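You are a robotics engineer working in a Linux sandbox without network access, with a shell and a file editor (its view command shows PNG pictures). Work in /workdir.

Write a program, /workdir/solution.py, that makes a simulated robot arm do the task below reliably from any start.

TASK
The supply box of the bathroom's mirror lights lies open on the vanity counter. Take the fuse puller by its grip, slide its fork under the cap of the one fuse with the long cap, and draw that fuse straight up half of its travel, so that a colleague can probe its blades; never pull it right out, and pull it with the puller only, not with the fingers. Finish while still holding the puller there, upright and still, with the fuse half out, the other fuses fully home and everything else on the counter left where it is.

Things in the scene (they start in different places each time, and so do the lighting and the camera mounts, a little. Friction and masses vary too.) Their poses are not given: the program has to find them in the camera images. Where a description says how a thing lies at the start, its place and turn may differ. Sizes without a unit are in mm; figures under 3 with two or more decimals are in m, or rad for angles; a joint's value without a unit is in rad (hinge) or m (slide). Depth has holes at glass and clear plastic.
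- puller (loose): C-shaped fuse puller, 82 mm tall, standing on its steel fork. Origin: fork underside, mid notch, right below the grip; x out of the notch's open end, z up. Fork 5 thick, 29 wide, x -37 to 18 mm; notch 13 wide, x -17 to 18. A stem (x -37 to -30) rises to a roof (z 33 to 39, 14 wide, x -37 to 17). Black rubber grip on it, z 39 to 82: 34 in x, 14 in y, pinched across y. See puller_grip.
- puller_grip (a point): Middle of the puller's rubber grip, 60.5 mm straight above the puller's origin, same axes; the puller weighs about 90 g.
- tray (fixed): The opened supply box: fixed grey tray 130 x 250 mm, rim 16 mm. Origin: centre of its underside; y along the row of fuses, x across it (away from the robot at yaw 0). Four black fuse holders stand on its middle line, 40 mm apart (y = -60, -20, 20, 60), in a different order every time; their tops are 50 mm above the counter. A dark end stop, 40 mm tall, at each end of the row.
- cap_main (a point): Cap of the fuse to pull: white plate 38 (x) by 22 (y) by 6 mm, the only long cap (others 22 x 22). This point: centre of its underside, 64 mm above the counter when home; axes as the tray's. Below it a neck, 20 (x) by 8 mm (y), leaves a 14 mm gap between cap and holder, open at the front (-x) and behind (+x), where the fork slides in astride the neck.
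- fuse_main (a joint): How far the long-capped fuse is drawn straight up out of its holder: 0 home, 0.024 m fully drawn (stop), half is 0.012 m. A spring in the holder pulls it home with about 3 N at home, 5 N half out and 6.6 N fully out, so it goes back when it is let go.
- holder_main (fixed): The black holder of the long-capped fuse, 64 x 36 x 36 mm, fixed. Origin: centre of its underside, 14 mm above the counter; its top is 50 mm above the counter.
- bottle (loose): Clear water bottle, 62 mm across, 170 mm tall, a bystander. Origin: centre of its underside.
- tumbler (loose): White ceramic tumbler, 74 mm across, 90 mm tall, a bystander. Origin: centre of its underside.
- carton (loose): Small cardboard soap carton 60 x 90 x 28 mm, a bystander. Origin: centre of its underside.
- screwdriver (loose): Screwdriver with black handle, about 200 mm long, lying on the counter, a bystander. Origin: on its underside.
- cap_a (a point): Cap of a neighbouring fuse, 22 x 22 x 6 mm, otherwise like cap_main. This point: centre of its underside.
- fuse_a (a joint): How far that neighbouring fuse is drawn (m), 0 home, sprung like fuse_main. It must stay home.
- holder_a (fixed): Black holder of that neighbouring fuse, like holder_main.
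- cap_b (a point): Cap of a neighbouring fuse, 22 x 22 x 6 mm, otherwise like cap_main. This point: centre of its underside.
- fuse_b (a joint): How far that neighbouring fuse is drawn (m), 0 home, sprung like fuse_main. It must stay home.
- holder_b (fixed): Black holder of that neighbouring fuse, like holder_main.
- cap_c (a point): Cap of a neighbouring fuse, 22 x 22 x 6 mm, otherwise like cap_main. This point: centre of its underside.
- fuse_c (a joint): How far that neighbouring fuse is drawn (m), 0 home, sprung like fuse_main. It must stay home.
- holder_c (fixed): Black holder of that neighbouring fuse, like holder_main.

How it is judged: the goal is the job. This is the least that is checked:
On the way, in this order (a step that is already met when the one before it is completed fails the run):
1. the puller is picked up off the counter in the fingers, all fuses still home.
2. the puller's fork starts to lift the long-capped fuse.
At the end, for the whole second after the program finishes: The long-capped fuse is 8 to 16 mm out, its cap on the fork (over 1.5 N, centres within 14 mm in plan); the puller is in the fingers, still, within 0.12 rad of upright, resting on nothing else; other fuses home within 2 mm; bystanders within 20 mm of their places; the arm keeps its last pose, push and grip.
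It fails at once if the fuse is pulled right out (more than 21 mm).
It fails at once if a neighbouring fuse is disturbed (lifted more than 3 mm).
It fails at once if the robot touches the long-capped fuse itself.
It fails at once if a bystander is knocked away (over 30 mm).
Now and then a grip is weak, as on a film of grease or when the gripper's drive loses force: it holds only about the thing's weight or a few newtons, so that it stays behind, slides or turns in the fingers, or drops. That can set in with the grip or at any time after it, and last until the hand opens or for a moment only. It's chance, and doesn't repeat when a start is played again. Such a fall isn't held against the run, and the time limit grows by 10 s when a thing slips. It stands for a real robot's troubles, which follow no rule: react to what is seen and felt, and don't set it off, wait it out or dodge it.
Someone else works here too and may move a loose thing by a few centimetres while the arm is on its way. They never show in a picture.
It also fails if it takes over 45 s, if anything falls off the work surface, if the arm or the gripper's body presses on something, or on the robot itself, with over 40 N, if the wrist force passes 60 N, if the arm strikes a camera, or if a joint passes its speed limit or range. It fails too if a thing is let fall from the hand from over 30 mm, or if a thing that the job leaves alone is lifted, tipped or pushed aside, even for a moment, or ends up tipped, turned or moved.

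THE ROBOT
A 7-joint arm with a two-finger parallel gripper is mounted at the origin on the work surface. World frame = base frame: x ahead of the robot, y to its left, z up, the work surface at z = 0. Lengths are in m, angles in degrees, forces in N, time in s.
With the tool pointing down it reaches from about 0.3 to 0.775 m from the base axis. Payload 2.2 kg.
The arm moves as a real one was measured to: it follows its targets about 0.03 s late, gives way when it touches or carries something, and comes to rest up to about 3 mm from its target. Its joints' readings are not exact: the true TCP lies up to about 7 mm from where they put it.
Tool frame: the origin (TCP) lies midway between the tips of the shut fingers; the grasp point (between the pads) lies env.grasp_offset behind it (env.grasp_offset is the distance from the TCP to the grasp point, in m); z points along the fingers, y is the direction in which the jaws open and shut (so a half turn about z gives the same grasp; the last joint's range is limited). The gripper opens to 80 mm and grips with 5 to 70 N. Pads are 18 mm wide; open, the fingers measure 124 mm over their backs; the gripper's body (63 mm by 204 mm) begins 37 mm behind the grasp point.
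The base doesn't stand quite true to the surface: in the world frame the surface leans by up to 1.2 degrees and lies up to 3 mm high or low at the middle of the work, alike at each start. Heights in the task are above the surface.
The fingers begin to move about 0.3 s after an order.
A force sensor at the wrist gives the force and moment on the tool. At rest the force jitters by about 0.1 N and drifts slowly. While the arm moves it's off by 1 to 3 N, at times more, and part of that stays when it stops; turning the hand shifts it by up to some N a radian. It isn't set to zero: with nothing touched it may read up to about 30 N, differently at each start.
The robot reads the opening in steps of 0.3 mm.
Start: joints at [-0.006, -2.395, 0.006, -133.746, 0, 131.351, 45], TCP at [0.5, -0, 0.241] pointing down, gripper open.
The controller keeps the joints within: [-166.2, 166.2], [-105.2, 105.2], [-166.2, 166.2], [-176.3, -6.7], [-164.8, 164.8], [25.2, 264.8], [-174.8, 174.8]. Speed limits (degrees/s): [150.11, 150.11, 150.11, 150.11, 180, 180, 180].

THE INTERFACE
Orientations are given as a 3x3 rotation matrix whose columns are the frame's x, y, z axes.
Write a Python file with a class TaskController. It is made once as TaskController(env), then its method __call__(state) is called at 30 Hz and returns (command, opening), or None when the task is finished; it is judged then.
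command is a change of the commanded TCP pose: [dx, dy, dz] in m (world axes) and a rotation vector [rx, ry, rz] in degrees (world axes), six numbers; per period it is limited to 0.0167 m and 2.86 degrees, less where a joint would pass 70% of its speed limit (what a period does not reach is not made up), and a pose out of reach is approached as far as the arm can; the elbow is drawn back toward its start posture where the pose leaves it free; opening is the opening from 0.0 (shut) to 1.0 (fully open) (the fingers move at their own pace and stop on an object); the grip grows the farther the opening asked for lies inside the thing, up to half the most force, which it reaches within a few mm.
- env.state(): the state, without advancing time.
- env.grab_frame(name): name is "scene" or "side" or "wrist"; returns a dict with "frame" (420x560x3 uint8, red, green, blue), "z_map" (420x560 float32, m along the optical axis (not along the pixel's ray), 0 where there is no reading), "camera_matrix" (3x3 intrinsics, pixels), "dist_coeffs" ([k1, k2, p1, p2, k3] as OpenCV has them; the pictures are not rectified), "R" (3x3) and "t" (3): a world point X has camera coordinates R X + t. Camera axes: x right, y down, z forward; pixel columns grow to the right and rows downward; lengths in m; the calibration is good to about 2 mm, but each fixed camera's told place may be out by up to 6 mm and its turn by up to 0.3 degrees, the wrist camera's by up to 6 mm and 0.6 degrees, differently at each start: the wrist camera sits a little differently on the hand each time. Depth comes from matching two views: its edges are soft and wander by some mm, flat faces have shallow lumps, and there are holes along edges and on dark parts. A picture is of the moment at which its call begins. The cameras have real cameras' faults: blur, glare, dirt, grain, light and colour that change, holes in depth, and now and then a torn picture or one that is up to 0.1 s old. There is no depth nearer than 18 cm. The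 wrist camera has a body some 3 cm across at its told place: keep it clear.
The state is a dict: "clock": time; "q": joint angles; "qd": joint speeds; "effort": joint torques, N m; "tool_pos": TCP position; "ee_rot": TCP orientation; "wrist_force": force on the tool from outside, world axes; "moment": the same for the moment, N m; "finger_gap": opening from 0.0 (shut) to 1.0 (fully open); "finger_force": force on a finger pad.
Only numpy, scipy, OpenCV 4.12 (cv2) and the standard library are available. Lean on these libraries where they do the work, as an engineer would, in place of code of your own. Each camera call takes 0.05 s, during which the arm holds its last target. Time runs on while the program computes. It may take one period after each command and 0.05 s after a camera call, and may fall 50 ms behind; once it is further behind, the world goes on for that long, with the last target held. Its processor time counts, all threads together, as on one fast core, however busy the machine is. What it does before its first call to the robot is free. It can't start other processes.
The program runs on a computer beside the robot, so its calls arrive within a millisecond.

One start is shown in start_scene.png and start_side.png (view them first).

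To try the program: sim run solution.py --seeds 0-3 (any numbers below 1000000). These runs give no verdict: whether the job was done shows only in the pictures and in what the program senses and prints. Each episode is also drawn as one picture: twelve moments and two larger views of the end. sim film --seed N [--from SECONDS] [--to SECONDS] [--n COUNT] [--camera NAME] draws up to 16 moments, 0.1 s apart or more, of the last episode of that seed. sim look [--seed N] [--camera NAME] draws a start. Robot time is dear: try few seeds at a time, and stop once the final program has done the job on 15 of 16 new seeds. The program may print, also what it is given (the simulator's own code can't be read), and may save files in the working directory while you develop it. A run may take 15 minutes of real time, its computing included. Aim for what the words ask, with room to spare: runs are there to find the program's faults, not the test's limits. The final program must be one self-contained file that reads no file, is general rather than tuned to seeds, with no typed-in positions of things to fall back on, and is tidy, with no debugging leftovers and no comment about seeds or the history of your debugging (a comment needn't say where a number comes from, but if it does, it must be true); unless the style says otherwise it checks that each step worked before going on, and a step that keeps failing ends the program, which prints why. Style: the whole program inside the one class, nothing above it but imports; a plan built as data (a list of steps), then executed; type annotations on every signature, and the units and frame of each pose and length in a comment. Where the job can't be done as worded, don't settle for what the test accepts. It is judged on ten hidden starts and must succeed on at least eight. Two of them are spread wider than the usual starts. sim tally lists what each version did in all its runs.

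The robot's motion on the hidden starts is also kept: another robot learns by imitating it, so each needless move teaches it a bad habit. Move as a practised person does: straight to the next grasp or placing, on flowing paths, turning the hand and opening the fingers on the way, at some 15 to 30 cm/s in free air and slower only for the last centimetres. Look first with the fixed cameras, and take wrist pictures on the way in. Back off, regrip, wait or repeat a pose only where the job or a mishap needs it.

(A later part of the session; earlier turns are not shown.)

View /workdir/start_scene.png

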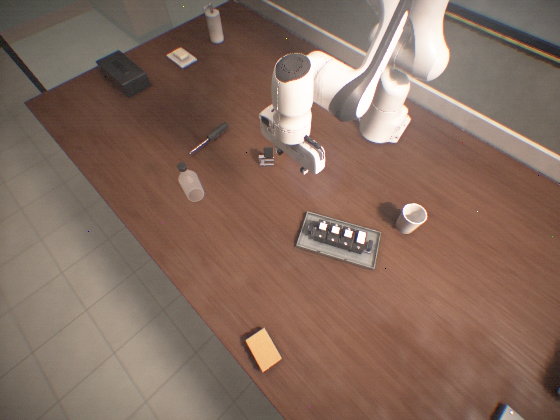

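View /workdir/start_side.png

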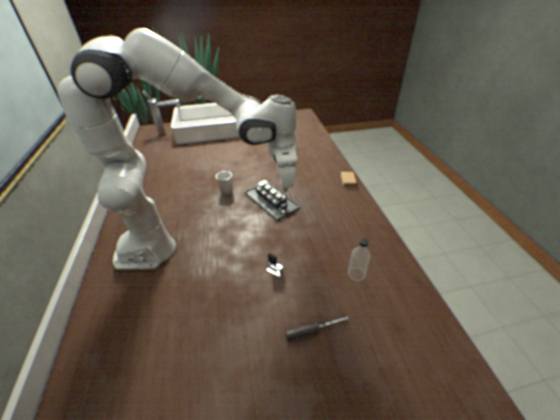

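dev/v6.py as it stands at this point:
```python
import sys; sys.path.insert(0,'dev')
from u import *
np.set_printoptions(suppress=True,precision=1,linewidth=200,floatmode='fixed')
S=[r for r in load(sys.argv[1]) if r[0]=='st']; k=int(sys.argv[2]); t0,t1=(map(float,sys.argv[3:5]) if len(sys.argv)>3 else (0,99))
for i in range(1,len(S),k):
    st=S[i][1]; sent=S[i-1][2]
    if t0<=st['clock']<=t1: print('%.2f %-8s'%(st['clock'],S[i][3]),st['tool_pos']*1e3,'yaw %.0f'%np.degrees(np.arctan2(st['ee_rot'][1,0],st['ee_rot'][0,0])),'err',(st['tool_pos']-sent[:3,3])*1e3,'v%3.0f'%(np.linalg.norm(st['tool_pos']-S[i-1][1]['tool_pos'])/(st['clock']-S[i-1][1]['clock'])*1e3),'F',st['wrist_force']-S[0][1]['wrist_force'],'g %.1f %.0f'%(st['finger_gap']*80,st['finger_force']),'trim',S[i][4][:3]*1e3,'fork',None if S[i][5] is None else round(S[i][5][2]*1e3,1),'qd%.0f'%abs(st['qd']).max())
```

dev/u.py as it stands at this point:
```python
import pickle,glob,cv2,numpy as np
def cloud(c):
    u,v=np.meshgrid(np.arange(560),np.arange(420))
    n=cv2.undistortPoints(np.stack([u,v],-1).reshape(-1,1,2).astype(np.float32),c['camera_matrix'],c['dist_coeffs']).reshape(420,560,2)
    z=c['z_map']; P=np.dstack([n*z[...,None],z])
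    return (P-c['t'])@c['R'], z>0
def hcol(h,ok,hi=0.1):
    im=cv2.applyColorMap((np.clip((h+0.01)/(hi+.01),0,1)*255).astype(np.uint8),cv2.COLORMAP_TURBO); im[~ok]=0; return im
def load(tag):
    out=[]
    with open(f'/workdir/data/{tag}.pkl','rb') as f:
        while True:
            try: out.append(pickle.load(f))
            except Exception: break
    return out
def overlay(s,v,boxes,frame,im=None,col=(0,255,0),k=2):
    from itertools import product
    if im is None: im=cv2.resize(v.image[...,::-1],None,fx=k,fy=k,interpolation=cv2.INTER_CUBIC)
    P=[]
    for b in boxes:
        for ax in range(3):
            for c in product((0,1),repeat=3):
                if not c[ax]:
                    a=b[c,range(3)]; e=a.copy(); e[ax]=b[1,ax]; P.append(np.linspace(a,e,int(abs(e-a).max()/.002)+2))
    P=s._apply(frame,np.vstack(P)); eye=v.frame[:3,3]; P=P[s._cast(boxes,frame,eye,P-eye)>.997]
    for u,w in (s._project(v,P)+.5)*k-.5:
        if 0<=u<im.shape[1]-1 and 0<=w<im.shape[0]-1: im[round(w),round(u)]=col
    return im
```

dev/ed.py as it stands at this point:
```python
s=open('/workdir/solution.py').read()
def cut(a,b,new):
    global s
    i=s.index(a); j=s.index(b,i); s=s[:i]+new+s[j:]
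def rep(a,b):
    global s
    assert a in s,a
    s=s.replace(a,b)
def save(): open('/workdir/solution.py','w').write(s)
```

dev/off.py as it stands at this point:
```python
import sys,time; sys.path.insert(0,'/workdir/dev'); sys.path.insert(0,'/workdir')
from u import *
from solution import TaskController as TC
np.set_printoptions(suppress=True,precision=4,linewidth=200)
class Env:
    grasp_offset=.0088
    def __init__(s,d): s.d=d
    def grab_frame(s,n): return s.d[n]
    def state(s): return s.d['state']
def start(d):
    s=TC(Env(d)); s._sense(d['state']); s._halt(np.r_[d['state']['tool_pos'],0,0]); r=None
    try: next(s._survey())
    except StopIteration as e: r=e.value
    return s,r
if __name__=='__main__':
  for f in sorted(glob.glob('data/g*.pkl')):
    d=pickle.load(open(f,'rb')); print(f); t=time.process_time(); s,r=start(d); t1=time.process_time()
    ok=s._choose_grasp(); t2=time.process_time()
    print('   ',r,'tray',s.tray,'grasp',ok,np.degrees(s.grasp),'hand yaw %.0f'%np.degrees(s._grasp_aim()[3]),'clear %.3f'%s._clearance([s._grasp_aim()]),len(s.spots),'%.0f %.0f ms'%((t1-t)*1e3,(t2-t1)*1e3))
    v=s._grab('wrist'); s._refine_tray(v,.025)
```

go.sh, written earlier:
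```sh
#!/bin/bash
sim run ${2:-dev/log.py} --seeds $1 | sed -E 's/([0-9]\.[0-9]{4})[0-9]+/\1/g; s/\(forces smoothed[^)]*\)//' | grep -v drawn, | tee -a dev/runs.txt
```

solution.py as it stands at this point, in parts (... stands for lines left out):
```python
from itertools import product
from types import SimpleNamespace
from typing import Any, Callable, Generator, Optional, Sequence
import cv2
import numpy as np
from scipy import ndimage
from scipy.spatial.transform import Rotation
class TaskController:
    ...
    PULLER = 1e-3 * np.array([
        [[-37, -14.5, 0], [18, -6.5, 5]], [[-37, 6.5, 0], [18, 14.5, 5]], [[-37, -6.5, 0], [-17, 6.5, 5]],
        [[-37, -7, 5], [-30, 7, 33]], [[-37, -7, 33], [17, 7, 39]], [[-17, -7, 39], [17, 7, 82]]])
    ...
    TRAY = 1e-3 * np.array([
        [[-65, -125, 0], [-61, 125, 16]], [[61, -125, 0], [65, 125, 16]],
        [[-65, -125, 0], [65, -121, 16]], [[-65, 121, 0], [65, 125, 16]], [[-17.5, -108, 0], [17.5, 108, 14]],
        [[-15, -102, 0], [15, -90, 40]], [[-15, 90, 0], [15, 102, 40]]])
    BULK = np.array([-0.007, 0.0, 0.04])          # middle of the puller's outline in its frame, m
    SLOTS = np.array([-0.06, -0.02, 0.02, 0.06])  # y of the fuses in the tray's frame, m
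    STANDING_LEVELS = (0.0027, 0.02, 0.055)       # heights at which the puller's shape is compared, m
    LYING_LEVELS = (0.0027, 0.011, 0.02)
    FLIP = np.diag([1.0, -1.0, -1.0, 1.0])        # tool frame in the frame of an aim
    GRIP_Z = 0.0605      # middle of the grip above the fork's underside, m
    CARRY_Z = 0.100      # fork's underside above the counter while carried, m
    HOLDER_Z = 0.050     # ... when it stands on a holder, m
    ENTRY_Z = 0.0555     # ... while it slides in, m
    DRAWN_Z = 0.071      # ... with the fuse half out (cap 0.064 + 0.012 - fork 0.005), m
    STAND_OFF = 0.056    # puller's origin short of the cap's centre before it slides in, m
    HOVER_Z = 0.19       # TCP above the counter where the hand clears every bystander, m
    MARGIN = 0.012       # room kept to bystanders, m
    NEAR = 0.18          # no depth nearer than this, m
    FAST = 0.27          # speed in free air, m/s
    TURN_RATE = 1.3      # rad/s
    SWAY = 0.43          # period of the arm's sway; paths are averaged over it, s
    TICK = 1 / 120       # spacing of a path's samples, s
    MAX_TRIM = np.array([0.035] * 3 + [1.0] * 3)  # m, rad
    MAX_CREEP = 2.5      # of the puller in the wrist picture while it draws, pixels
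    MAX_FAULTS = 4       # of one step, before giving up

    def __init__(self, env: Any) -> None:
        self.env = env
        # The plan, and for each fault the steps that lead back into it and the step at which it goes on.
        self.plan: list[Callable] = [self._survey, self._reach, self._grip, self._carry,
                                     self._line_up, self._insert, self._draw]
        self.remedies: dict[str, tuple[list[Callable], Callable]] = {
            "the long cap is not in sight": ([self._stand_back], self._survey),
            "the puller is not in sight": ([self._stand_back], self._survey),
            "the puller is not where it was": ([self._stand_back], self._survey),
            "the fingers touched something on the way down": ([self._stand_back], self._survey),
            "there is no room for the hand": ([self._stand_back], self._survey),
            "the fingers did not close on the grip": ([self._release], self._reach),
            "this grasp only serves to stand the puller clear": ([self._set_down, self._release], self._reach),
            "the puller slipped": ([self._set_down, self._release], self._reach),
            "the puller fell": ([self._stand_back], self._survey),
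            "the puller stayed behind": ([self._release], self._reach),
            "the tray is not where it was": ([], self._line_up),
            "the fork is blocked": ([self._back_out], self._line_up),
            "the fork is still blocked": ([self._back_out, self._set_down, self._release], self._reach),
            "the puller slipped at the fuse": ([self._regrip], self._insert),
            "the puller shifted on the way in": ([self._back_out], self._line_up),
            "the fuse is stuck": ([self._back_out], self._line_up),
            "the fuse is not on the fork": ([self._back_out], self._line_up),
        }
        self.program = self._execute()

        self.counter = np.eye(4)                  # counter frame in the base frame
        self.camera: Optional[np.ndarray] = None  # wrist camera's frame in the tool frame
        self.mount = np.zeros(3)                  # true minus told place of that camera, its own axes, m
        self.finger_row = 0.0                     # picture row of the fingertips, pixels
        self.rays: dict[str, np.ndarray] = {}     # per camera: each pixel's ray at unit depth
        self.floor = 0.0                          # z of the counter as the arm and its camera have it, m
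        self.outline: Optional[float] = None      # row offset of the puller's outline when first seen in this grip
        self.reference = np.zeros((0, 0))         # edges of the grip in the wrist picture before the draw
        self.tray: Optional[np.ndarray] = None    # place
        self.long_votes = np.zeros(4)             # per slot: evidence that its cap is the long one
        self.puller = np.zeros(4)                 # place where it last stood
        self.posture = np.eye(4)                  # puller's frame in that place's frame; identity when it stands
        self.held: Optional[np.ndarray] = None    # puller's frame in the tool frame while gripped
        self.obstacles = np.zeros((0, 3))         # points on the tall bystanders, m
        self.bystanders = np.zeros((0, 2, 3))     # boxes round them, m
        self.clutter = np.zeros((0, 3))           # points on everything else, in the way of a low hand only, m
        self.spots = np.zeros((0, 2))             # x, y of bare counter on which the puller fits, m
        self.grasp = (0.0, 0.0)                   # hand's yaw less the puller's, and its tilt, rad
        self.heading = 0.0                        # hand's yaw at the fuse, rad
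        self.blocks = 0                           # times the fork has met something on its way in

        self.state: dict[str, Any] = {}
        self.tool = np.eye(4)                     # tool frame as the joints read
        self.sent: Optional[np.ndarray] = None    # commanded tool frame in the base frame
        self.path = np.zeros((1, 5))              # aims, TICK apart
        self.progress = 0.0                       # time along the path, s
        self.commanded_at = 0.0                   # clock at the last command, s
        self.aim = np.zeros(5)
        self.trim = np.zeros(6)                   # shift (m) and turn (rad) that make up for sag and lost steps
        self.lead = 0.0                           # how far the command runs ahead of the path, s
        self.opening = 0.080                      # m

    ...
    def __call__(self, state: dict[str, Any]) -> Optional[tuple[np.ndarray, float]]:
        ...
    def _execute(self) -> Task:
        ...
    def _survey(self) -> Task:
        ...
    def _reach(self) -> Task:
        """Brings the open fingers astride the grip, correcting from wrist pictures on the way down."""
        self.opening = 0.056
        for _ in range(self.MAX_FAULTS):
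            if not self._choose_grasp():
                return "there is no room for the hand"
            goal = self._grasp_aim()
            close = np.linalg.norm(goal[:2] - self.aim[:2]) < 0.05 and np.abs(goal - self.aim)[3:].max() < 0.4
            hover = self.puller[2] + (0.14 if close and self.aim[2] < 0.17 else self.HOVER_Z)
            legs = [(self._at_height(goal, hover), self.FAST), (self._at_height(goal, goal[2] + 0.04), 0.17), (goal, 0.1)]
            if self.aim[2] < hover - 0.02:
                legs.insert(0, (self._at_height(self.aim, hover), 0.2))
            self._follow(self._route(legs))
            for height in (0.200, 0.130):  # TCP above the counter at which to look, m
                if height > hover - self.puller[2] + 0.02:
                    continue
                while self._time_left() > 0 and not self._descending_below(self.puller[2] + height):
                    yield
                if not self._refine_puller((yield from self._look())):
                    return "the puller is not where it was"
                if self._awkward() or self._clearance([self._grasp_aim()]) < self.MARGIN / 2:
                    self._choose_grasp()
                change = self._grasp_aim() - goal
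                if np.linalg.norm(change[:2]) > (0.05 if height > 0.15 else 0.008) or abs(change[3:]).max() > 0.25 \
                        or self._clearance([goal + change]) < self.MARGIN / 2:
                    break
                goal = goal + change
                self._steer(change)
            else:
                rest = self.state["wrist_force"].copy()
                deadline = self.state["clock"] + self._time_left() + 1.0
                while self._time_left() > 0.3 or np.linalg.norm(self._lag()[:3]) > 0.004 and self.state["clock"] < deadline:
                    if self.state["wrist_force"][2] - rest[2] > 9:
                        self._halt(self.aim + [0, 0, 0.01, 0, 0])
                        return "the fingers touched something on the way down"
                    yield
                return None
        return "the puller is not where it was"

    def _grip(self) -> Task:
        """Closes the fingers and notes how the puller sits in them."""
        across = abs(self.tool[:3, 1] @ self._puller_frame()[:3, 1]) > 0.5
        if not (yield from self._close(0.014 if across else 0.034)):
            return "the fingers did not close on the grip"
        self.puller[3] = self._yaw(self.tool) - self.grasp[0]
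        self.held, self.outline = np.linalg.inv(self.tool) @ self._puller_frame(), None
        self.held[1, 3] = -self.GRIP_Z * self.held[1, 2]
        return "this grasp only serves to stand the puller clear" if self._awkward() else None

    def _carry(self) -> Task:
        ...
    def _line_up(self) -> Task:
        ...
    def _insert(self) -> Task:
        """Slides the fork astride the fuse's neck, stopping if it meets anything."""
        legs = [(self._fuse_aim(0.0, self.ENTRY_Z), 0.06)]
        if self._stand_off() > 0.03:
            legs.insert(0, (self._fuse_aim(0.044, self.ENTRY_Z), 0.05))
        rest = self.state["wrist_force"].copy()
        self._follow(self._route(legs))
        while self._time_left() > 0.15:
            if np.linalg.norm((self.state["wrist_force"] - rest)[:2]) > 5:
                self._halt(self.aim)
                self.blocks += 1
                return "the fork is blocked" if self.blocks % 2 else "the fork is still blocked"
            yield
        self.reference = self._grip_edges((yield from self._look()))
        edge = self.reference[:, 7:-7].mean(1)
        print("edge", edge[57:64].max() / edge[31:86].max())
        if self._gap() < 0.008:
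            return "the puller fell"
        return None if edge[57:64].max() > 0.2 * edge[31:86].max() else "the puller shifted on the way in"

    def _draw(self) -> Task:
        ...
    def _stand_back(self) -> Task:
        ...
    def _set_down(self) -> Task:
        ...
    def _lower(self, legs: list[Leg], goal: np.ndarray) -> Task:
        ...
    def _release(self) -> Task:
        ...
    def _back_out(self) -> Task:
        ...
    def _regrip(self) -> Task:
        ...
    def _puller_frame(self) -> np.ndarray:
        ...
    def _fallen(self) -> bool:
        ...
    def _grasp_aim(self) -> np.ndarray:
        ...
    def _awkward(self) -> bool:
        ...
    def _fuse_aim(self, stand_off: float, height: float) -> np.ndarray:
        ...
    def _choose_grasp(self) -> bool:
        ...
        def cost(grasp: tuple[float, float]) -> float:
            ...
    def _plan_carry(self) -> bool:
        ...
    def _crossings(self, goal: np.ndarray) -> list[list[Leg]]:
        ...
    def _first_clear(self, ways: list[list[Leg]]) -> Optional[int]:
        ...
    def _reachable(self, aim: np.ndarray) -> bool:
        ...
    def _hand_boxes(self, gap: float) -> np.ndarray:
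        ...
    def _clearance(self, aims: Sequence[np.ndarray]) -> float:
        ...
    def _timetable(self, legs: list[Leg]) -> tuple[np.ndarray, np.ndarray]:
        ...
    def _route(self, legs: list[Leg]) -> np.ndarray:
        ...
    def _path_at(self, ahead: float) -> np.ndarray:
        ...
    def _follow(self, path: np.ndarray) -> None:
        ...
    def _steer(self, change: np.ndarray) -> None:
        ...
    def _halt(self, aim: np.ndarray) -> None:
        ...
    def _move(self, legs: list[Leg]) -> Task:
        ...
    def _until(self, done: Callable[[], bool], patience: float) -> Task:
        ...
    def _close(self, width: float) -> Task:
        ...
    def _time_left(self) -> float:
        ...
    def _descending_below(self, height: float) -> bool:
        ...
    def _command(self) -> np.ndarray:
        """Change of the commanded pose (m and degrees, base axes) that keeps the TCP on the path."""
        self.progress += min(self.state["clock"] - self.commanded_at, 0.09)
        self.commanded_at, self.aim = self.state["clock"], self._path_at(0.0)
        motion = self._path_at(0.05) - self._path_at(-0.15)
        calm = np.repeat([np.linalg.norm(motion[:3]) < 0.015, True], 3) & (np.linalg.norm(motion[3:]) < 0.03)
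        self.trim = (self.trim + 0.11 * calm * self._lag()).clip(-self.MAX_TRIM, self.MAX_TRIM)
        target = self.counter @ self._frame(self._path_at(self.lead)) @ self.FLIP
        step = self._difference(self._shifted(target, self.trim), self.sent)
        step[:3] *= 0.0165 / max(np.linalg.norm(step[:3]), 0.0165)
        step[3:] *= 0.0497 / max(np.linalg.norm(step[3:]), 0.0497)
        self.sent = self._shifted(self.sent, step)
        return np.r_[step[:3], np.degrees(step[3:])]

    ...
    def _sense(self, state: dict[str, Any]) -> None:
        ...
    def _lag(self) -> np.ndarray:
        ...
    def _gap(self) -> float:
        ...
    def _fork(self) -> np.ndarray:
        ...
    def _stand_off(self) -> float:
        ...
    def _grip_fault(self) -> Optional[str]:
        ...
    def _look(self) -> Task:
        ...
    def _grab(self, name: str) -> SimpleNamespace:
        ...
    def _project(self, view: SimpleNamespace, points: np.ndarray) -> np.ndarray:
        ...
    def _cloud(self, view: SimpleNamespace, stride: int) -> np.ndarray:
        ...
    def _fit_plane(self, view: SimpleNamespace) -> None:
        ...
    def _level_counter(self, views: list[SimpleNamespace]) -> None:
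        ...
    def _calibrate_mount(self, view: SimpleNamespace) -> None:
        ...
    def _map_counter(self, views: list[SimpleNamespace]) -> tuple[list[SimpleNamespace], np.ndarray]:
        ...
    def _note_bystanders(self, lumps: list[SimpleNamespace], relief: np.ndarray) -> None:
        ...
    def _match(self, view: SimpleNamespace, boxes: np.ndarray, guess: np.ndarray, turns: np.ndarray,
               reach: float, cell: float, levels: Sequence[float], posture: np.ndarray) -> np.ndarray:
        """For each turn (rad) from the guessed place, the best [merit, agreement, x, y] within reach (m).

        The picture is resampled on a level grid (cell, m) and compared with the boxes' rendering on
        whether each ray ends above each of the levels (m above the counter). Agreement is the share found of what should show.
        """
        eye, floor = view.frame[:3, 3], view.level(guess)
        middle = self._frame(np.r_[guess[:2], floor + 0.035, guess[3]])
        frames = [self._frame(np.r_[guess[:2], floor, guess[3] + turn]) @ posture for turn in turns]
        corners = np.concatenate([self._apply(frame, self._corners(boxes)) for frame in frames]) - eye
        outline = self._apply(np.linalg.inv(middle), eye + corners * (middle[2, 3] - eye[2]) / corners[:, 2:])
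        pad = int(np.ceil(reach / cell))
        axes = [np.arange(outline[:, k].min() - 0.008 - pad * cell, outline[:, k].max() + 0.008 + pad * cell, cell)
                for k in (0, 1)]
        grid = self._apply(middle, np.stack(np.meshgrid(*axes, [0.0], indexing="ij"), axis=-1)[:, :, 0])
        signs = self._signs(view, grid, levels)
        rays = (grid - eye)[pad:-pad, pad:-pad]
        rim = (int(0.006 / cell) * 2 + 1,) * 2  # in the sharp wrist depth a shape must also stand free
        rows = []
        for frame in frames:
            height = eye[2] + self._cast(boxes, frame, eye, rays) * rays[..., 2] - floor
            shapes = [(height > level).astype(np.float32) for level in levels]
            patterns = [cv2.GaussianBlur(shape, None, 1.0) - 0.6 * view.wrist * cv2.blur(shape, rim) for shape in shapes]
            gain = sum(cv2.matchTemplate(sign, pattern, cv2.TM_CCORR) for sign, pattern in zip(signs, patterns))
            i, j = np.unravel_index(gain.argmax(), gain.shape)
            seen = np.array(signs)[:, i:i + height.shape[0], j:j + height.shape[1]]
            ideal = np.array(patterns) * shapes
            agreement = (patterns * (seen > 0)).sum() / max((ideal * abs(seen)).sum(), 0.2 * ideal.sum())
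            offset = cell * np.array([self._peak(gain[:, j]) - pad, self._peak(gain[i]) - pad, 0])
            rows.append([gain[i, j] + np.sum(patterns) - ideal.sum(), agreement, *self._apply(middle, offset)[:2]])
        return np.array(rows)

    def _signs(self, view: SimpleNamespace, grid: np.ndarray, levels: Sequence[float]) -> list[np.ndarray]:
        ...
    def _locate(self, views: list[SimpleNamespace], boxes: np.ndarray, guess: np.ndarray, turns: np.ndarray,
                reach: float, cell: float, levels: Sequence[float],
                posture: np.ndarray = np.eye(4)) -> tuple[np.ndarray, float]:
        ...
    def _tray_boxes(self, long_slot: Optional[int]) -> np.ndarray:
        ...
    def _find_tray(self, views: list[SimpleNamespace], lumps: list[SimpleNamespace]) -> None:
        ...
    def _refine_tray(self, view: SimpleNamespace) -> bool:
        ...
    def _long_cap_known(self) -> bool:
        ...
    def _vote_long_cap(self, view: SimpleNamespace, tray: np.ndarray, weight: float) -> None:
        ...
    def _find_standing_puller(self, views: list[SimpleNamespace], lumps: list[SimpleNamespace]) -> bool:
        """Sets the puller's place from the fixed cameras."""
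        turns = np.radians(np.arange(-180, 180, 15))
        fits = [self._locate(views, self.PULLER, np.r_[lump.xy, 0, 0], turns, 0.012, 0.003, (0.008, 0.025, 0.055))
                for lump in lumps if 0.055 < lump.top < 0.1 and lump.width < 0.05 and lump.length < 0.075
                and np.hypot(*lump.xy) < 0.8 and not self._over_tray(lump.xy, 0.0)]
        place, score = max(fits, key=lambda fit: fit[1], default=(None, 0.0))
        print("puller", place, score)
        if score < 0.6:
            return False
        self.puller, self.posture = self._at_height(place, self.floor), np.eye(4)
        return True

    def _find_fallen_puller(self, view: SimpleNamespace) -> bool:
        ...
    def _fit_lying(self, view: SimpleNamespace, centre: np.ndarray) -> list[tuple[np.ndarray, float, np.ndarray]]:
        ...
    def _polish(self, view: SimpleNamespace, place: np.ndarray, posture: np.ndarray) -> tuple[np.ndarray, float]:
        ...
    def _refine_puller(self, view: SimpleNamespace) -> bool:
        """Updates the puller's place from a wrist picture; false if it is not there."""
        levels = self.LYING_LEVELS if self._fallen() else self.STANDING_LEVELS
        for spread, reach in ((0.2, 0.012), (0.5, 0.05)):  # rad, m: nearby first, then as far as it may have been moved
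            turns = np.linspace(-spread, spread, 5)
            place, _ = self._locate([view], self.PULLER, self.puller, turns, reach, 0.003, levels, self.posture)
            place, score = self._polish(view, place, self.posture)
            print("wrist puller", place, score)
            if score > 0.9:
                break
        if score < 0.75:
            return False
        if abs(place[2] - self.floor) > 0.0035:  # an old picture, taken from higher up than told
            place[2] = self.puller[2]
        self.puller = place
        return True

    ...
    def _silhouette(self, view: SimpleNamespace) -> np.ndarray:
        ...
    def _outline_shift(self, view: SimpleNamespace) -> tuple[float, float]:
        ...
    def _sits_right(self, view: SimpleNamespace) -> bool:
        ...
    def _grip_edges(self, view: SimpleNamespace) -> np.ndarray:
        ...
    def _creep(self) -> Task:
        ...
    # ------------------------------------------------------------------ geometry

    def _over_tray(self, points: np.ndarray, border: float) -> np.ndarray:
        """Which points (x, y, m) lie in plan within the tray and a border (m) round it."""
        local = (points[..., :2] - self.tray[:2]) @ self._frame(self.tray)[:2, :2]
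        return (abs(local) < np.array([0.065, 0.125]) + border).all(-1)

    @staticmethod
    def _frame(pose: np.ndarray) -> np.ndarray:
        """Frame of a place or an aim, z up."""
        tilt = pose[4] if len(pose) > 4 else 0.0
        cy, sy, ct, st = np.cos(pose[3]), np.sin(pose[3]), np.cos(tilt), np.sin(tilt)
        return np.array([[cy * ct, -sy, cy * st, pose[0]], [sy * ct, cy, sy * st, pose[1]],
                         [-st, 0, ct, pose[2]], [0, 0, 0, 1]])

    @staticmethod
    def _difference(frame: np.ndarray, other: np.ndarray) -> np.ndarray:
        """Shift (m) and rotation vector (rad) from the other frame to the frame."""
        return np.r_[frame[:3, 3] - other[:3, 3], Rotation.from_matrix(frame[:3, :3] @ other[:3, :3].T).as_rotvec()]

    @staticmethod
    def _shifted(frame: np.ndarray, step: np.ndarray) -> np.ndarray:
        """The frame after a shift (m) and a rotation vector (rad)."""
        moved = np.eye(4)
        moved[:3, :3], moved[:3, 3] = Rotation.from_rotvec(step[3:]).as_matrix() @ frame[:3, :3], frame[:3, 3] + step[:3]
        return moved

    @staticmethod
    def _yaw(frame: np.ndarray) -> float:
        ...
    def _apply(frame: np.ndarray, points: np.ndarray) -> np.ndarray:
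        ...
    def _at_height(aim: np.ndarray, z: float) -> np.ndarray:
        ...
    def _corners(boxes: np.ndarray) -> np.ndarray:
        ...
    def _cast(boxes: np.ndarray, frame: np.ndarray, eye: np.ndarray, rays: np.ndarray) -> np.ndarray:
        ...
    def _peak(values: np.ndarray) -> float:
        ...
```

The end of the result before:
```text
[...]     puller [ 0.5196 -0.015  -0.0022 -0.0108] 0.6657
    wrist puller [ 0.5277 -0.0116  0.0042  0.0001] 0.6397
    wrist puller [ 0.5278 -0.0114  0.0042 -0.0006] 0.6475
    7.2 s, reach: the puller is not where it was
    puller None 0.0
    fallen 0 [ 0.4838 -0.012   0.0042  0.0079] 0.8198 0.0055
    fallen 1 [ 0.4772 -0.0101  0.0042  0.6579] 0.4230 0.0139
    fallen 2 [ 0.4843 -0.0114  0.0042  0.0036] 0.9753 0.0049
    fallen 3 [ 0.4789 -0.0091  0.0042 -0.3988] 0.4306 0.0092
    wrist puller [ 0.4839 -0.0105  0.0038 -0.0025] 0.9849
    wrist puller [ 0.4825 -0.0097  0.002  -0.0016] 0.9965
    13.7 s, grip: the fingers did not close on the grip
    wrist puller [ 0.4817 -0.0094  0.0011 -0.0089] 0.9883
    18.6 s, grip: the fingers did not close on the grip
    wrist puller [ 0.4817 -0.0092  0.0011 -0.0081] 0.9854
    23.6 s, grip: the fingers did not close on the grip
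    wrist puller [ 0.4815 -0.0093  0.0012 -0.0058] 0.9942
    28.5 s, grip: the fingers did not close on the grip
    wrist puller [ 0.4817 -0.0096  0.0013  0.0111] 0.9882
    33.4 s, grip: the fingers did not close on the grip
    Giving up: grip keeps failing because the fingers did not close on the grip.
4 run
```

```bash
cd /workdir; python3 dev/v6.py r26935784 6 8 14; python3 - <<'E'
import sys; sys.path.insert(0,'dev')
from u import *
np.set_printoptions(suppress=True,precision=2,linewidth=200)
for tag,ts in (('r26935784',(9,10,11,13.6)),('r26935871',(14.7,33.3)),('r26935944',(9.8,13))):
  S=[r for r in load(tag) if r[0]=='st']
  for t in ts:
    r=min(S,key=lambda r:abs(r[1]['clock']-t)); print(tag,t,r[1]['q'],r[1]['ee_rot'][:,2],-r[2][:3,2],(r[1]['tool_pos']-r[2][:3,3])*1e3,r[4])
E
```

```text
9.12 _reach   [521.3 -18.1 244.5] yaw 1 err [ 1.1 -0.1  2.9] v 22 F [ 0.5 -0.2 -0.3] g 55.9 0 trim [-0.7 -0.2  1.7] fork None qd17
9.32 _reach   [520.3 -18.3 239.7] yaw 0 err [ 4.1 -0.9  4.0] v 45 F [ 0.5 -0.3 -0.0] g 55.9 0 trim [-0.7 -0.2  1.7] fork None qd62
9.52 _reach   [512.9 -17.3 230.9] yaw 0 err [ 3.8 -1.1  6.0] v 78 F [-0.3 -0.4  0.8] g 55.9 0 trim [-0.7 -0.2  1.7] fork None qd100
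9.72 _reach   [503.1 -16.3 218.7] yaw 0 err [ 1.6 -1.3  5.2] v 62 F [-0.3  0.1  0.2] g 55.9 0 trim [-0.7 -0.2  1.7] fork None qd102
9.97 _reach   [501.7  -8.8 214.5] yaw 0 err [ 8.4  4.7 19.3] v 95 F [0.6 2.1 1.6] g 55.9 0 trim [-0.7 -0.2  1.7] fork None qd47
10.17 _reach   [502.0 -15.3 212.5] yaw -0 err [11.7 -2.9 43.5] v 33 F [-0.8 -1.5  0.2] g 55.9 0 trim [-0.7 -0.2  1.7] fork None qd113
10.37 _reach   [504.1 -11.9 210.5] yaw -0 err [14.0 -0.2 75.2] v 32 F [-0.7  0.1  0.7] g 55.9 0 trim [-0.7 -0.2  1.7] fork None qd106
10.62 _reach   [504.1 -16.5 204.7] yaw -0 err [ 14.7  -5.5 112.8] v 30 F [-0.1 -0.7  1.6] g 55.9 0 trim [-0.7 -0.2  1.7] fork None qd110
10.82 _reach   [504.0 -13.8 197.8] yaw -1 err [ 15.2  -3.6 137.1] v 31 F [-1.2  0.3  0.8] g 55.9 0 trim [-0.7 -0.2  1.7] fork None qd104
11.02 _reach   [504.7 -12.0 181.7] yaw -1 err [ 15.9  -1.9 144.8] v150 F [0.1 1.1 0.7] g 55.9 0 trim [-0.7 -0.2  1.7] fork None qd70
11.22 _reach   [502.5 -15.3 155.8] yaw -1 err [ 13.8  -5.5 133.7] v172 F [-1.7 -1.5  5.3] g 55.9 0 trim [ -5.2   0.7 -35.0] fork None qd61
11.42 _reach   [495.3 -10.7 118.1] yaw -1 err [  6.5  -0.9 101.4] v 22 F [-1.9  0.7 -2.6] g 55.9 0 trim [-11.6   2.0 -35.0] fork None qd19
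11.62 _reach   [493.0 -11.9 127.2] yaw -0 err [  4.2  -2.1 110.6] v 31 F [-0.6 -0.6  1.0] g 55.9 0 trim [-15.5   2.6 -35.0] fork None qd7
11.82 _reach   [489.8 -10.9 125.4] yaw -1 err [  1.1  -1.1 108.8] v  8 F [-1.0 -0.0  0.4] g 55.9 0 trim [-16.8   2.8 -35.0] fork None qd8
12.02 _reach   [489.3 -11.2 125.8] yaw -1 err [  0.5  -1.4 109.2] v  4 F [-0.8 -0.0  0.3] g 55.9 0 trim [-17.3   3.0 -35.0] fork None qd5
12.22 _reach   [488.6 -10.7 125.7] yaw -1 err [ -0.2  -0.9 109.1] v  3 F [-0.5 -0.3  0.4] g 55.9 0 trim [-17.4   2.9 -35.0] fork None qd4
12.42 _reach   [488.8 -11.0 125.7] yaw -1 err [  0.0  -1.2 109.1] v  1 F [-0.5 -0.2  0.5] g 55.9 0 trim [-17.4   3.0 -35.0] fork None qd4
12.62 _grip    [488.7 -10.8 125.7] yaw -1 err [ -0.1  -1.0 109.1] v  2 F [-0.8 -0.1  0.3] g 55.9 0 trim [-17.4   3.0 -35.0] fork None qd3
12.82 _grip    [488.7 -10.9 125.7] yaw -1 err [ -0.0  -1.1 109.1] v  1 F [-0.6 -0.1  0.3] g 55.9 0 trim [-17.4   3.0 -35.0] fork None qd2
13.02 _grip    [488.7 -10.8 125.7] yaw -1 err [ -0.1  -1.0 109.1] v  1 F [-0.5 -0.1  0.4] g 40.3 0 trim [-17.4   3.0 -35.0] fork None qd2
13.22 _grip    [488.7 -10.9 125.7] yaw -1 err [ -0.1  -1.1 109.1] v  2 F [-0.5 -0.1  0.4] g 20.7 0 trim [-17.4   2.9 -35.0] fork None qd1
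13.42 _grip    [488.7 -10.9 125.7] yaw -1 err [ -0.1  -1.1 109.1] v  1 F [-0.8 -0.0  0.3] g 2.0 0 trim [-17.4   2.9 -35.0] fork None qd1
13.62 _grip    [488.7 -10.9 125.7] yaw -1 err [ -0.1  -1.1 109.1] v  2 F [-0.5  0.0  0.6] g 0.3 0 trim [-17.4   2.9 -35.0] fork None qd1
13.82 _release [488.7 -10.9 125.7] yaw -1 err [ -0.1  -1.1 109.1] v  1 F [-0.6 -0.2  0.5] g 0.3 0 trim [-17.4   2.9 -35.0] fork None qd1
r26935784 9 [  -2.72    0.7     0.58 -129.36    0.71  129.93   41.89] [-0.    0.01 -1.  ] [ 0.02  0.01 -1.  ] [ 0.36 -0.04  2.94] [-0. -0.  0. -0.  0.  0.]
r26935784 10 [  22.92   -4.2   -18.65 -155.12   28.3   184.47   19.7 ] [ 0.54  0.02 -0.84] [ 0.69  0.01 -0.72] [11.19  4.03 27.88] [-0. -0.  0. -0.  0.  0.]
r26935784 11 [ 116.02  -11.82 -112.74 -157.85   21.79  205.57   20.69] [ 0.65  0.01 -0.76] [ 0.72  0.01 -0.7 ] [ 16.66  -2.65 149.69] [-0.   -0.    0.   -0.02 -0.42 -0.02]
r26935784 13.6 [ 121.29  -40.94 -117.78 -156.84   27.23  232.36   -0.98] [ 0.72  0.01 -0.7 ] [ 0.72  0.01 -0.7 ] [ -0.05  -1.07 109.15] [-0.02  0.   -0.04 -0.03 -0.49 -0.02]
r26935871 14.7 [  45.37   41.31  -44.39 -127.31  -24.06  140.79  174.55] [-0.16 -0.69 -0.7 ] [-0.16 -0.69 -0.7 ] [-0.14 -0.27 27.9 ] [ 0.    0.   -0.04 -0.23 -0.18 -0.56]
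r26935871 33.3 [  48.67   49.82  -47.9  -124.4   -14.88  146.34  165.88] [-0.11 -0.7  -0.7 ] [-0.11 -0.7  -0.7 ] [-0.14 -0.18 18.05] [ 0.    0.   -0.04 -0.08 -0.26 -0.54]
r26935944 9.8 [ -15.32   52.3     0.55  -86.63   -4.47   93.17 -139.32] [-0.71  0.11 -0.7 ] [-0.71  0.11 -0.7 ] [ 0.18 -0.2   0.32] [-0.  0. -0.  0.  0.  0.]
r26935944 13 [ -56.57   41.31   33.   -157.52   -1.77  237.17 -163.78] [ 0.74 -0.1  -0.67] [ 0.75 -0.11 -0.65] [2.21 1.35 3.61] [-0.    0.    0.   -0.03 -0.18 -0.  ]
```

```bash
cd /workdir; python3 - <<'E'
import sys; sys.path.insert(0,'dev')
from ed import *
cut("        self.progress += min(","        motion = self._path_at",'''        elapsed = min(self.state["clock"] - self.commanded_at, 0.09)
        if (abs(self.state["qd"]) > 0.6 * self.JOINT_SPEEDS).any():  # the controller drops what it cannot reach
            behind = self._difference(self.sent, self.counter @ self.tool)
            self.sent = self._shifted(self.sent, self._limited(behind, 0.014, 0.08) - behind)
            elapsed *= np.linalg.norm(self._lag()[:3]) < 0.012 and np.linalg.norm(self._lag()[3:]) < 0.1
        self.progress += elapsed
        self.commanded_at, self.aim = self.state["clock"], self._path_at(0.0)
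''')
cut("        step = self._difference(self._shifted(target","        self.sent = self._shifted(self.sent, step)",'''        step = self._limited(self._difference(self._shifted(target, self.trim), self.sent), 0.0165, 0.0497)
''')
rep('''    @staticmethod
    def _shifted(''','''    @staticmethod
    def _limited(step: np.ndarray, shift: float, turn: float) -> np.ndarray:
        """The step with its shift cut to at most shift (m) and its rotation vector to at most turn (rad)."""
        return np.r_[step[:3] * shift / max(np.linalg.norm(step[:3]), shift),
                     step[3:] * turn / max(np.linalg.norm(step[3:]), turn)]

    @staticmethod
    def _shifted(''')
rep("    MAX_TRIM =","    JOINT_SPEEDS = np.array([150.0] * 4 + [180.0] * 3)  # limits, degrees/s\n    MAX_TRIM =")
rep("if 0.055 < lump.top < 0.1 and","if 0.066 < lump.top < 0.1 and"); rep("        if score < 0.6:","        if score < 0.8:")
cut('''                rest = self.state["wrist_force"].copy()
                deadline''','''    def _grip(''','''                return (yield from self._land())
        return "the puller is not where it was"

    def _land(self) -> Task:
        """Feels the last of the way down, and ends just so early that the fingers start to close on arrival."""
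        rest, waited = self.state["wrist_force"][2], 0
        while self._time_left() > 0.3 or np.linalg.norm(self._lag()[:3]) > 0.004:
            if self.state["wrist_force"][2] - rest > 9:
                self._halt(self._at_height(self.aim, self.tool[2, 3] + 0.005))
                return "the fingers touched something on the way down"
            waited += self._time_left() == 0
            if waited > 45:
                return "the arm cannot get to the grip"
            yield
        return None

''')
rep('''            "there is no room for the hand": ([self._stand_back], self._survey),
''','''            "the arm cannot get to the grip": ([self._stand_back], self._survey),
            "there is no room for the hand": ([self._stand_back], self._survey),
''')
save()
E
dev/go.sh 5-10 dev/drop.py | grep -v "printed\|outline\|fallen"
```

```text
seed 5: ran (29.25 s, 0.83 s of it while the program computed)
  peaks : {'wrist_N': 6.09, 'joint_speed': 0.73}
    r26999719
    tray [ 0.5515  0.1589  0.0011 -0.3589] 0.9514
    puller [ 0.447  -0.2972  0.0012  1.4419] 0.9854
    wrist puller [ 0.4489 -0.2936  0.0012  1.4887] 0.9732
    wrist puller [ 0.4491 -0.2933  0.0012  1.4917] 0.9712
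       ff 4.60 0 gap 14.6
    4.6 s, carry: the puller slipped
    4.9 s, set_down: the puller fell
    puller None 0.0
    wrist puller [ 0.4706 -0.1142 -0.0024 -1.4297] 0.9725
    wrist puller [ 0.468  -0.1147 -0.0029 -1.386 ] 0.9910
    11.7 s, grip: this grasp only serves to stand the puller clear
       ff 11.72 35 gap 13.6
    wrist puller [ 0.4797 -0.1485 -0.0025  1.7096] 0.9487
    wrist puller [ 0.4799 -0.1477 -0.0025  1.7337] 0.9710
    tray [ 0.5483  0.1584 -0.0032 -0.3642] 0.9557
    edge 1.0
    creep -0.1070 0.9926
    24.3 s, draw: the puller slipped at the fuse
       ff 25.25 0 gap 14.6
       ff 26.12 35 gap 13.6
    creep 2.7564 0.9697
    creep 2.6941 0.9660
    edge 1.0
    creep -0.1225 0.9875
    Done: the fuse rose 11.3 mm from first contact and pulls with 5.4 N.
seed 6: ran (14.69 s, 2.91 s of it while the program computed)
  peaks : {'wrist_N': 4.55, 'joint_speed': 0.56}
    r26999388
    tray [ 0.4279  0.0348 -0.0002  0.0397] 0.9620
    puller [ 0.6103 -0.1342 -0.0013  2.2458] 0.9884
    wrist puller [ 0.611  -0.134   0.0007  2.2101] 0.9701
    wrist puller [ 0.6108 -0.1329  0.0007  2.2045] 0.9557
       ff 5.01 0 gap 14.6
    5.0 s, carry: the puller slipped
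    5.3 s, set_down: the puller fell
    puller None 0.0
    6.2 s, reach: there is no room for the hand
    puller None 0.0
    7.9 s, reach: there is no room for the hand
    puller None 0.0
    9.5 s, reach: there is no room for the hand
    puller None 0.0
    11.2 s, reach: there is no room for the hand
    puller None 0.0
    12.8 s, reach: there is no room for the hand
    Giving up: reach keeps failing because there is no room for the hand.
seed 7: ran (22.87 s, 0.88 s of it while the program computed)
  peaks : {'wrist_N': 6.5, 'joint_speed': 0.7}
    r26999593
    tray [0.5461 0.1717 0.0039 0.1148] 0.9581
    puller [ 0.5232 -0.1123 -0.0021 -2.7804] 0.9444
    wrist puller [ 0.5299 -0.1092  0.0043 -2.8276] 0.9666
    wrist puller [ 0.5305 -0.109   0.0043 -2.8454] 0.9666
       ff 3.73 0 gap 14.6
    3.7 s, carry: the puller slipped
    4.1 s, set_down: the puller fell
    puller None 0.0
    wrist puller [ 0.5626 -0.0596  0.0039  1.4702] 0.9554
    wrist puller [ 0.5625 -0.0591  0.0035  1.4632] 0.9610
    9.0 s, grip: this grasp only serves to stand the puller clear
       ff 8.96 35 gap 33.2
    wrist puller [ 0.5726 -0.0103  0.0046  3.0309] 0.9559
    wrist puller [ 0.5723 -0.0102  0.0046  3.0447] 0.9565
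    tray [0.5495 0.1718 0.0047 0.1151] 0.9435
    edge 0.5662
    creep 0.0271 0.9879
    Done: the fuse rose 12.1 mm from first contact and pulls with 5.3 N.
seed 8: ran (24.87 s, 0.77 s of it while the program computed)
  peaks : {'wrist_N': 6.62, 'joint_speed': 0.69}; upsets: ['puller was moved 16 mm at 1.5 s']
    r26999907
    tray [0.58   0.1349 0.003  0.0595] 0.9668
    puller [ 0.4197 -0.2427 -0.0019 -0.4946] 0.9367
    wrist puller [ 0.4208 -0.2351  0.0021 -0.5161] 0.9826
    wrist puller [ 0.4302 -0.2219  0.0021 -0.5432] 0.9747
    wrist puller [ 0.4307 -0.2221  0.0025 -0.5376] 0.9593
       ff 3.83 29 gap 13.6
       ff 3.93 27 gap 13.6
       ff 4.62 0 gap 14.9
    4.6 s, carry: the puller slipped
    5.0 s, set_down: the puller fell
    puller None 0.0
    wrist puller [ 0.5143 -0.1263  0.002   2.8837] 0.9901
    wrist puller [ 0.5144 -0.1258  0.0021  2.8792] 0.9950
    11.3 s, grip: this grasp only serves to stand the puller clear
       ff 11.33 35 gap 13.6
    wrist puller [ 0.458  -0.1138  0.0023 -0.2594] 0.9678
    wrist puller [ 0.4579 -0.1141  0.0024 -0.2713] 0.9693
    tray [0.5806 0.1371 0.0043 0.0569] 0.9584
    edge 1.0
    creep 0.0741 0.9896
    Done: the fuse rose 12.7 mm from first contact and pulls with 5.5 N.
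seed 9: ran (17.47 s, 1.44 s of it while the program computed)
  peaks : {'wrist_N': 4.81, 'joint_speed': 0.49}; upsets: ['puller was moved 22 mm at 1.5 s']
    r27065065
    tray [ 0.5779  0.0344  0.0049 -0.1635] 0.9653
    puller [ 0.429  -0.2638 -0.0027  0.715 ] 1.0452
    wrist puller [ 0.439  -0.265   0.0049  0.7881] 0.9580
    wrist puller [ 0.4204 -0.2749  0.0051  0.7824] 0.9585
    wrist puller [ 0.42   -0.2755  0.0055  0.7876] 0.9761
       ff 4.66 0 gap 14.6
    4.7 s, carry: the puller slipped
    5.0 s, set_down: the puller fell
    puller [ 0.288   0.3711 -0.0008  1.852 ] 1.0740
    wrist puller [0.2931 0.3616 0.0032 1.7973] 0.8454
    wrist puller [0.2953 0.3769 0.0032 1.2029] 0.8472
    wrist puller [0.2936 0.3701 0.0032 1.4258] 0.8534
    wrist puller [0.2931 0.3621 0.0032 1.6965] 0.8550
    wrist puller [0.2919 0.3651 0.0033 1.5611] 0.8630
    wrist puller [0.2933 0.3736 0.0033 1.25  ] 0.8702
    wrist puller [0.2928 0.3664 0.0036 1.4635] 0.8695
    wrist puller [0.2934 0.359  0.0036 1.7337] 0.8661
    9.5 s, reach: the puller is not where it was
    puller None 0.0
    10.2 s, survey: the puller is not in sight
    puller None 0.0
    11.2 s, survey: the puller is not in sight
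    puller None 0.0
    12.6 s, survey: the puller is not in sight
    puller None 0.0
    13.6 s, survey: the puller is not in sight
    puller None 0.0
    14.6 s, reach: there is no room for the hand
    puller None 0.0
    16.0 s, survey: the puller is not in sight
    Giving up: survey keeps failing because the puller is not in sight.
seed 10: ran (13.11 s, 2.66 s of it while the program computed)
  peaks : {'wrist_N': 4.52, 'joint_speed': 0.59}
    r27074778
    tray [ 0.5283  0.1126  0.0043 -0.4769] 0.9459
    puller [ 0.4519 -0.185   0.0001  0.9061] 0.9868
    wrist puller [ 0.454  -0.1873  0.0042  0.8573] 0.9484
    wrist puller [ 0.4539 -0.1879  0.004   0.8582] 0.9517
       ff 4.06 0 gap 14.6
    4.1 s, carry: the puller slipped
    4.4 s, set_down: the puller fell
    puller None 0.0
    5.3 s, reach: there is no room for the hand
    puller None 0.0
    6.7 s, reach: there is no room for the hand
    puller None 0.0
    8.2 s, reach: there is no room for the hand
    puller None 0.0
    9.6 s, reach: there is no room for the hand
    puller None 0.0
    11.1 s, reach: there is no room for the hand
    Giving up: reach keeps failing because there is no room for the hand.
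6 run
```

```bash
cd /workdir; python3 - <<'E'
import sys; sys.path.insert(0,'dev')
from ed import *
rep('''            agreement = (patterns * (seen > 0)).sum() / max((ideal * abs(seen)).sum(), 0.2 * ideal.sum())
''','''            shown = max((shapes * abs(seen)).sum(), 0.2 * np.sum(shapes))
            surplus = sum(((sign > 0) & (cv2.dilate(shape, rim) == 0)).sum() for sign, shape in zip(seen[1:], shapes[1:]))
            agreement = (shapes * (seen > 0)).sum() / (shown + surplus)
''')
rep("rim = (int(0.006 / cell) * 2 + 1,) * 2  # in the sharp wrist depth a shape must also stand free","rim = np.ones((int(0.006 / cell) * 2 + 1,) * 2, np.uint8)  # in the sharp wrist depth a shape must stand free")
rep("cv2.blur(shape, rim)","cv2.blur(shape, rim.shape)")
rep("- 0.008 - pad * cell, outline[:, k].max() + 0.008 +","- 0.012 - pad * cell, outline[:, k].max() + 0.012 +")
rep("Agreement is the share found of what should show.","Agreement is the overlap of the two, 0 to 1.")
cut("        if abs(place[2] - self.floor)","        self.puller = place\n",'''        place[2] = max(place[2], self.puller[2] - 0.002)  # an old picture on the way down shows the counter too low
''')
save()
E
export OPENBLAS_NUM_THREADS=1 OPENCV_FOR_THREADS_NUM=1; python3 dev/off.py | grep "^tray\|^puller" | awk '{printf "%s %.2f  ", $1,$NF} NR%12==0{print ""}'
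cat > dev/t7.py <<'E'
import sys; sys.path.insert(0,'dev')
from off import *
for tag in sys.argv[1:]:
  I=[r for r in load(tag) if r[0]=='img']; print(tag)
  for k,r in enumerate(I):
    if r[5]['camera'] is None or r[1]!='wrist': continue
    d={'wrist':r[3],'state':r[4]}
    s=TC(Env(d)); s.__dict__.update(r[5]); s._sense(r[4]); v=s._grab('wrist'); print('  %.1f'%r[4]['clock'],r[2],end=' ')
    if r[2]=='_reach': s._refine_puller(v)
    elif r[2]=='_line_up': s._refine_tray(v)
    elif r[2]=='_survey':
        d['scene'],d['side']=I[k-2][3],I[k-1][3]; V=[s._grab('scene'),s._grab('side')]; s._find_standing_puller(V,s._map_counter(V)[0]) or s._find_fallen_puller(v)
    else: print()
E
python3 dev/t7.py r27065065 r26999719 r26999593 r26999907 r26935784| grep "puller\|tray\|^r\|fallen" | sed -E 's/([0-9]\.[0-9]{4})[0-9]+/\1/g'
```

```text
tray 0.96  puller 0.92  r27065065
  1.5 _reach wrist puller [ 0.439  -0.2649  0.0049  0.7904] 0.9557
  1.9 _reach wrist puller [ 0.4204 -0.2749  0.0051  0.7881] 0.9597
  2.0 _reach wrist puller [ 0.42   -0.2756  0.0055  0.7809] 0.9727
  6.0 _survey puller [ 0.346   0.3683 -0.0011  1.0089] 0.5891
fallen 0 [ 0.4618 -0.0885  0.0046 -1.2994] 0.4566 0.0144
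fallen 1 [ 0.4534 -0.0914  0.0045 -1.169 ] 0.9283 0.0019
fallen 2 [ 0.4547 -0.0947  0.0045 -1.7619] 0.4987 0.0038
fallen 3 [ 0.4529 -0.0919  0.0045 -1.2314] 0.6822 0.0133
  8.5 _reach wrist puller [0.2931 0.3616 0.0032 1.7984] 0.6529
wrist puller [0.2952 0.3764 0.0032 1.2047] 0.6699
  8.6 _reach wrist puller [0.2928 0.3704 0.0032 1.4235] 0.6699
wrist puller [0.2932 0.3621 0.0032 1.69  ] 0.6706
  9.0 _reach wrist puller [0.2947 0.3533 0.0034 2.0383] 0.6689
wrist puller [0.2928 0.3626 0.0033 1.6741] 0.6748
  9.5 _reach wrist puller [0.2931 0.3704 0.0035 1.4082] 0.6655
wrist puller [0.2927 0.365  0.0036 1.5601] 0.7005
  10.3 _survey puller None 0.0
  11.3 _survey puller None 0.0
fallen 0 [ 0.3163  0.3959  0.0031 -2.5607] 0.6076 0.0283
fallen 1 [0.3146 0.3543 0.0032 2.8047] 0.4579 0.0237
fallen 2 [ 0.3141  0.3992  0.0031 -2.3787] 0.5932 0.0285
fallen 3 [0.331  0.3777 0.0033 2.2376] 0.4523 0.0240
  12.7 _survey puller None 0.0
  13.7 _survey puller None 0.0
  14.7 _survey puller None 0.0
fallen 0 [ 0.4579 -0.0886  0.0043 -1.2135] 0.5213 0.0137
fallen 1 [ 0.4541 -0.0921  0.0043 -1.1721] 0.9517 0.0027
fallen 2 [ 0.4561 -0.0896  0.0043 -1.5817] 0.5366 0.0050
fallen 3 [ 0.4539 -0.0919  0.0043 -1.1997] 0.6683 0.0160
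  16.1 _survey puller None 0.0
r26999719
  1.8 _reach wrist puller [ 0.4488 -0.2935  0.0012  1.4981] 0.9708
  2.3 _reach wrist puller [ 0.449  -0.2932  0.0012  1.4885] 0.9663
  5.9 _survey puller None 0.0
fallen 0 [ 0.4706 -0.1182  0.001  -1.3859] 0.8060 0.0018
fallen 1 [ 0.4709 -0.1231  0.001   2.1909] 0.3666 0.0389
fallen 2 [ 0.4698 -0.117   0.001  -1.381 ] 0.9879 0.0032
fallen 3 [ 0.4723 -0.1248  0.001   1.2018] 0.3605 0.0368
  9.3 _reach wrist puller [ 0.4658 -0.115  -0.0024 -1.3304] 0.9735
  10.0 _reach wrist puller [ 0.4679 -0.1147 -0.0029 -1.3759] 0.9833
  17.1 _reach wrist puller [ 0.4798 -0.1486 -0.0025  1.7109] 0.9382
  17.7 _reach wrist puller [ 0.4799 -0.1478 -0.0025  1.7365] 0.9683
  21.7 _line_up tray [ 0.5484  0.1585 -0.0032 -0.3642] 0.9545
r26999593
  0.9 _reach wrist puller [ 0.5299 -0.1093  0.0043 -2.8273] 0.9641
  1.4 _reach wrist puller [ 0.5299 -0.109   0.0043 -2.8477] 0.9721
  5.0 _survey puller None 0.0
fallen 0 [ 0.568  -0.0544  0.0047  0.853 ] 0.5039 0.0111
fallen 1 [ 0.5626 -0.057   0.0047  1.472 ] 0.9362 0.0020
fallen 2 [ 0.5659 -0.0546  0.0047  0.7389] 0.4632 0.0108
fallen 3 [ 0.5631 -0.0569  0.0047  1.4308] 0.6892 0.0118
  6.9 _reach wrist puller [ 0.5625 -0.0596  0.0039  1.4688] 0.9480
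  7.5 _reach wrist puller [ 0.5626 -0.0592  0.0035  1.4656] 0.9284
  15.1 _reach wrist puller [ 0.5729 -0.0104  0.0046  3.0327] 0.9404
  15.6 _reach wrist puller [ 0.5721 -0.0102  0.0046  3.0453] 0.9470
  19.1 _line_up tray [0.5497 0.1719 0.0047 0.1154] 0.9328
r26999907
  1.4 _reach wrist puller [ 0.4208 -0.2351  0.0021 -0.5151] 0.9788
  1.9 _reach wrist puller [ 0.43   -0.2216  0.0021 -0.5161] 0.9469
  2.0 _reach wrist puller [ 0.4308 -0.222   0.0025 -0.5339] 0.9652
  5.9 _survey puller None 0.0
fallen 0 [ 0.5114 -0.1282  0.0021  2.829 ] 0.7847 0.0072
fallen 1 [ 0.5124 -0.1234  0.0021 -2.8325] 0.4757 0.0075
fallen 2 [ 0.5123 -0.1262  0.0021  2.8824] 0.9623 0.0069
fallen 3 [ 0.4646 -0.1145  0.0021 -0.7474] 0.4166 0.0076
  9.1 _reach wrist puller [ 0.5142 -0.1263  0.002   2.8806] 0.9854
  9.7 _reach wrist puller [ 0.5146 -0.1256  0.0021  2.8774] 0.9810
  16.8 _reach wrist puller [ 0.458  -0.1141  0.0023 -0.252 ] 0.9638
  17.3 _reach wrist puller [ 0.4583 -0.1143  0.0024 -0.27  ] 0.9599
  20.9 _line_up tray [0.5806 0.1372 0.0043 0.0561] 0.9498
r26935784
  1.0 _reach wrist puller [ 0.53   -0.1092  0.0043 -2.8421] 0.9667
  1.5 _reach wrist puller [ 0.5299 -0.1089  0.0043 -2.8492] 0.9698
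  5.1 _survey puller None 0.0
fallen 0 [ 0.4842 -0.0124  0.0043  0.0183] 0.7993 0.0037
fallen 1 [ 0.4768 -0.0059  0.0043  0.2619] 0.4051 0.0102
fallen 2 [ 0.4842 -0.0117  0.0043  0.0109] 0.9831 0.0035
fallen 3 [ 0.4772 -0.0114  0.0043 -0.3544] 0.4273 0.0094
  5.8 _reach wrist puller [ 0.5272 -0.0116  0.0042  0.0465] 0.6239
wrist puller [ 0.5273 -0.0117  0.0042  0.0328] 0.6305
  6.6 _survey puller None 0.0
fallen 0 [ 0.4843 -0.0118  0.0043  0.01  ] 0.7971 0.0024
fallen 1 [ 0.4773 -0.0116  0.0042  0.7037] 0.3903 0.0118
fallen 2 [ 0.4853 -0.0115  0.0043  0.0056] 0.9816 0.0015
fallen 3 [ 0.479  -0.011   0.0042 -0.3739] 0.4051 0.0066
  7.2 _reach wrist puller [ 0.5276 -0.012   0.0042  0.0049] 0.6457
wrist puller [ 0.5277 -0.0115  0.0042 -0.0038] 0.6477
  8.0 _survey puller None 0.0
fallen 0 [ 0.4839 -0.0119  0.0042  0.0101] 0.7980 0.0054
fallen 1 [ 0.5284 -0.014   0.0043 -2.6333] 0.3995 0.0080
fallen 2 [ 0.4844 -0.0114  0.0042  0.0041] 0.9767 0.0048
fallen 3 [ 0.4787 -0.0123  0.0042 -0.3283] 0.3996 0.0095
  9.9 _reach wrist puller [ 0.4839 -0.0104  0.0038 -0.0021] 0.9827
  10.4 _reach wrist puller [ 0.4825 -0.0096  0.002   0.0026] 0.9929
  15.3 _reach wrist puller [ 0.4816 -0.0093  0.0011 -0.006 ] 0.9925
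  20.2 _reach wrist puller [ 0.4816 -0.0092  0.0011 -0.0101] 0.9896
  25.1 _reach wrist puller [ 0.4814 -0.0096  0.0012  0.0017] 0.9862
  30.1 _reach wrist puller [ 0.4811 -0.011   0.0013  0.0356] 0.9862
Traceback (most recent call last):
  File "/workdir/dev/off.py", line 20, in <module>
    v=s._grab('wrist'); s._refine_tray(v,.025)
                        ~~~~~~~~~~~~~~^^^^^^^^
TypeError: TaskController._refine_tray() takes 2 positional arguments but 3 were given
```

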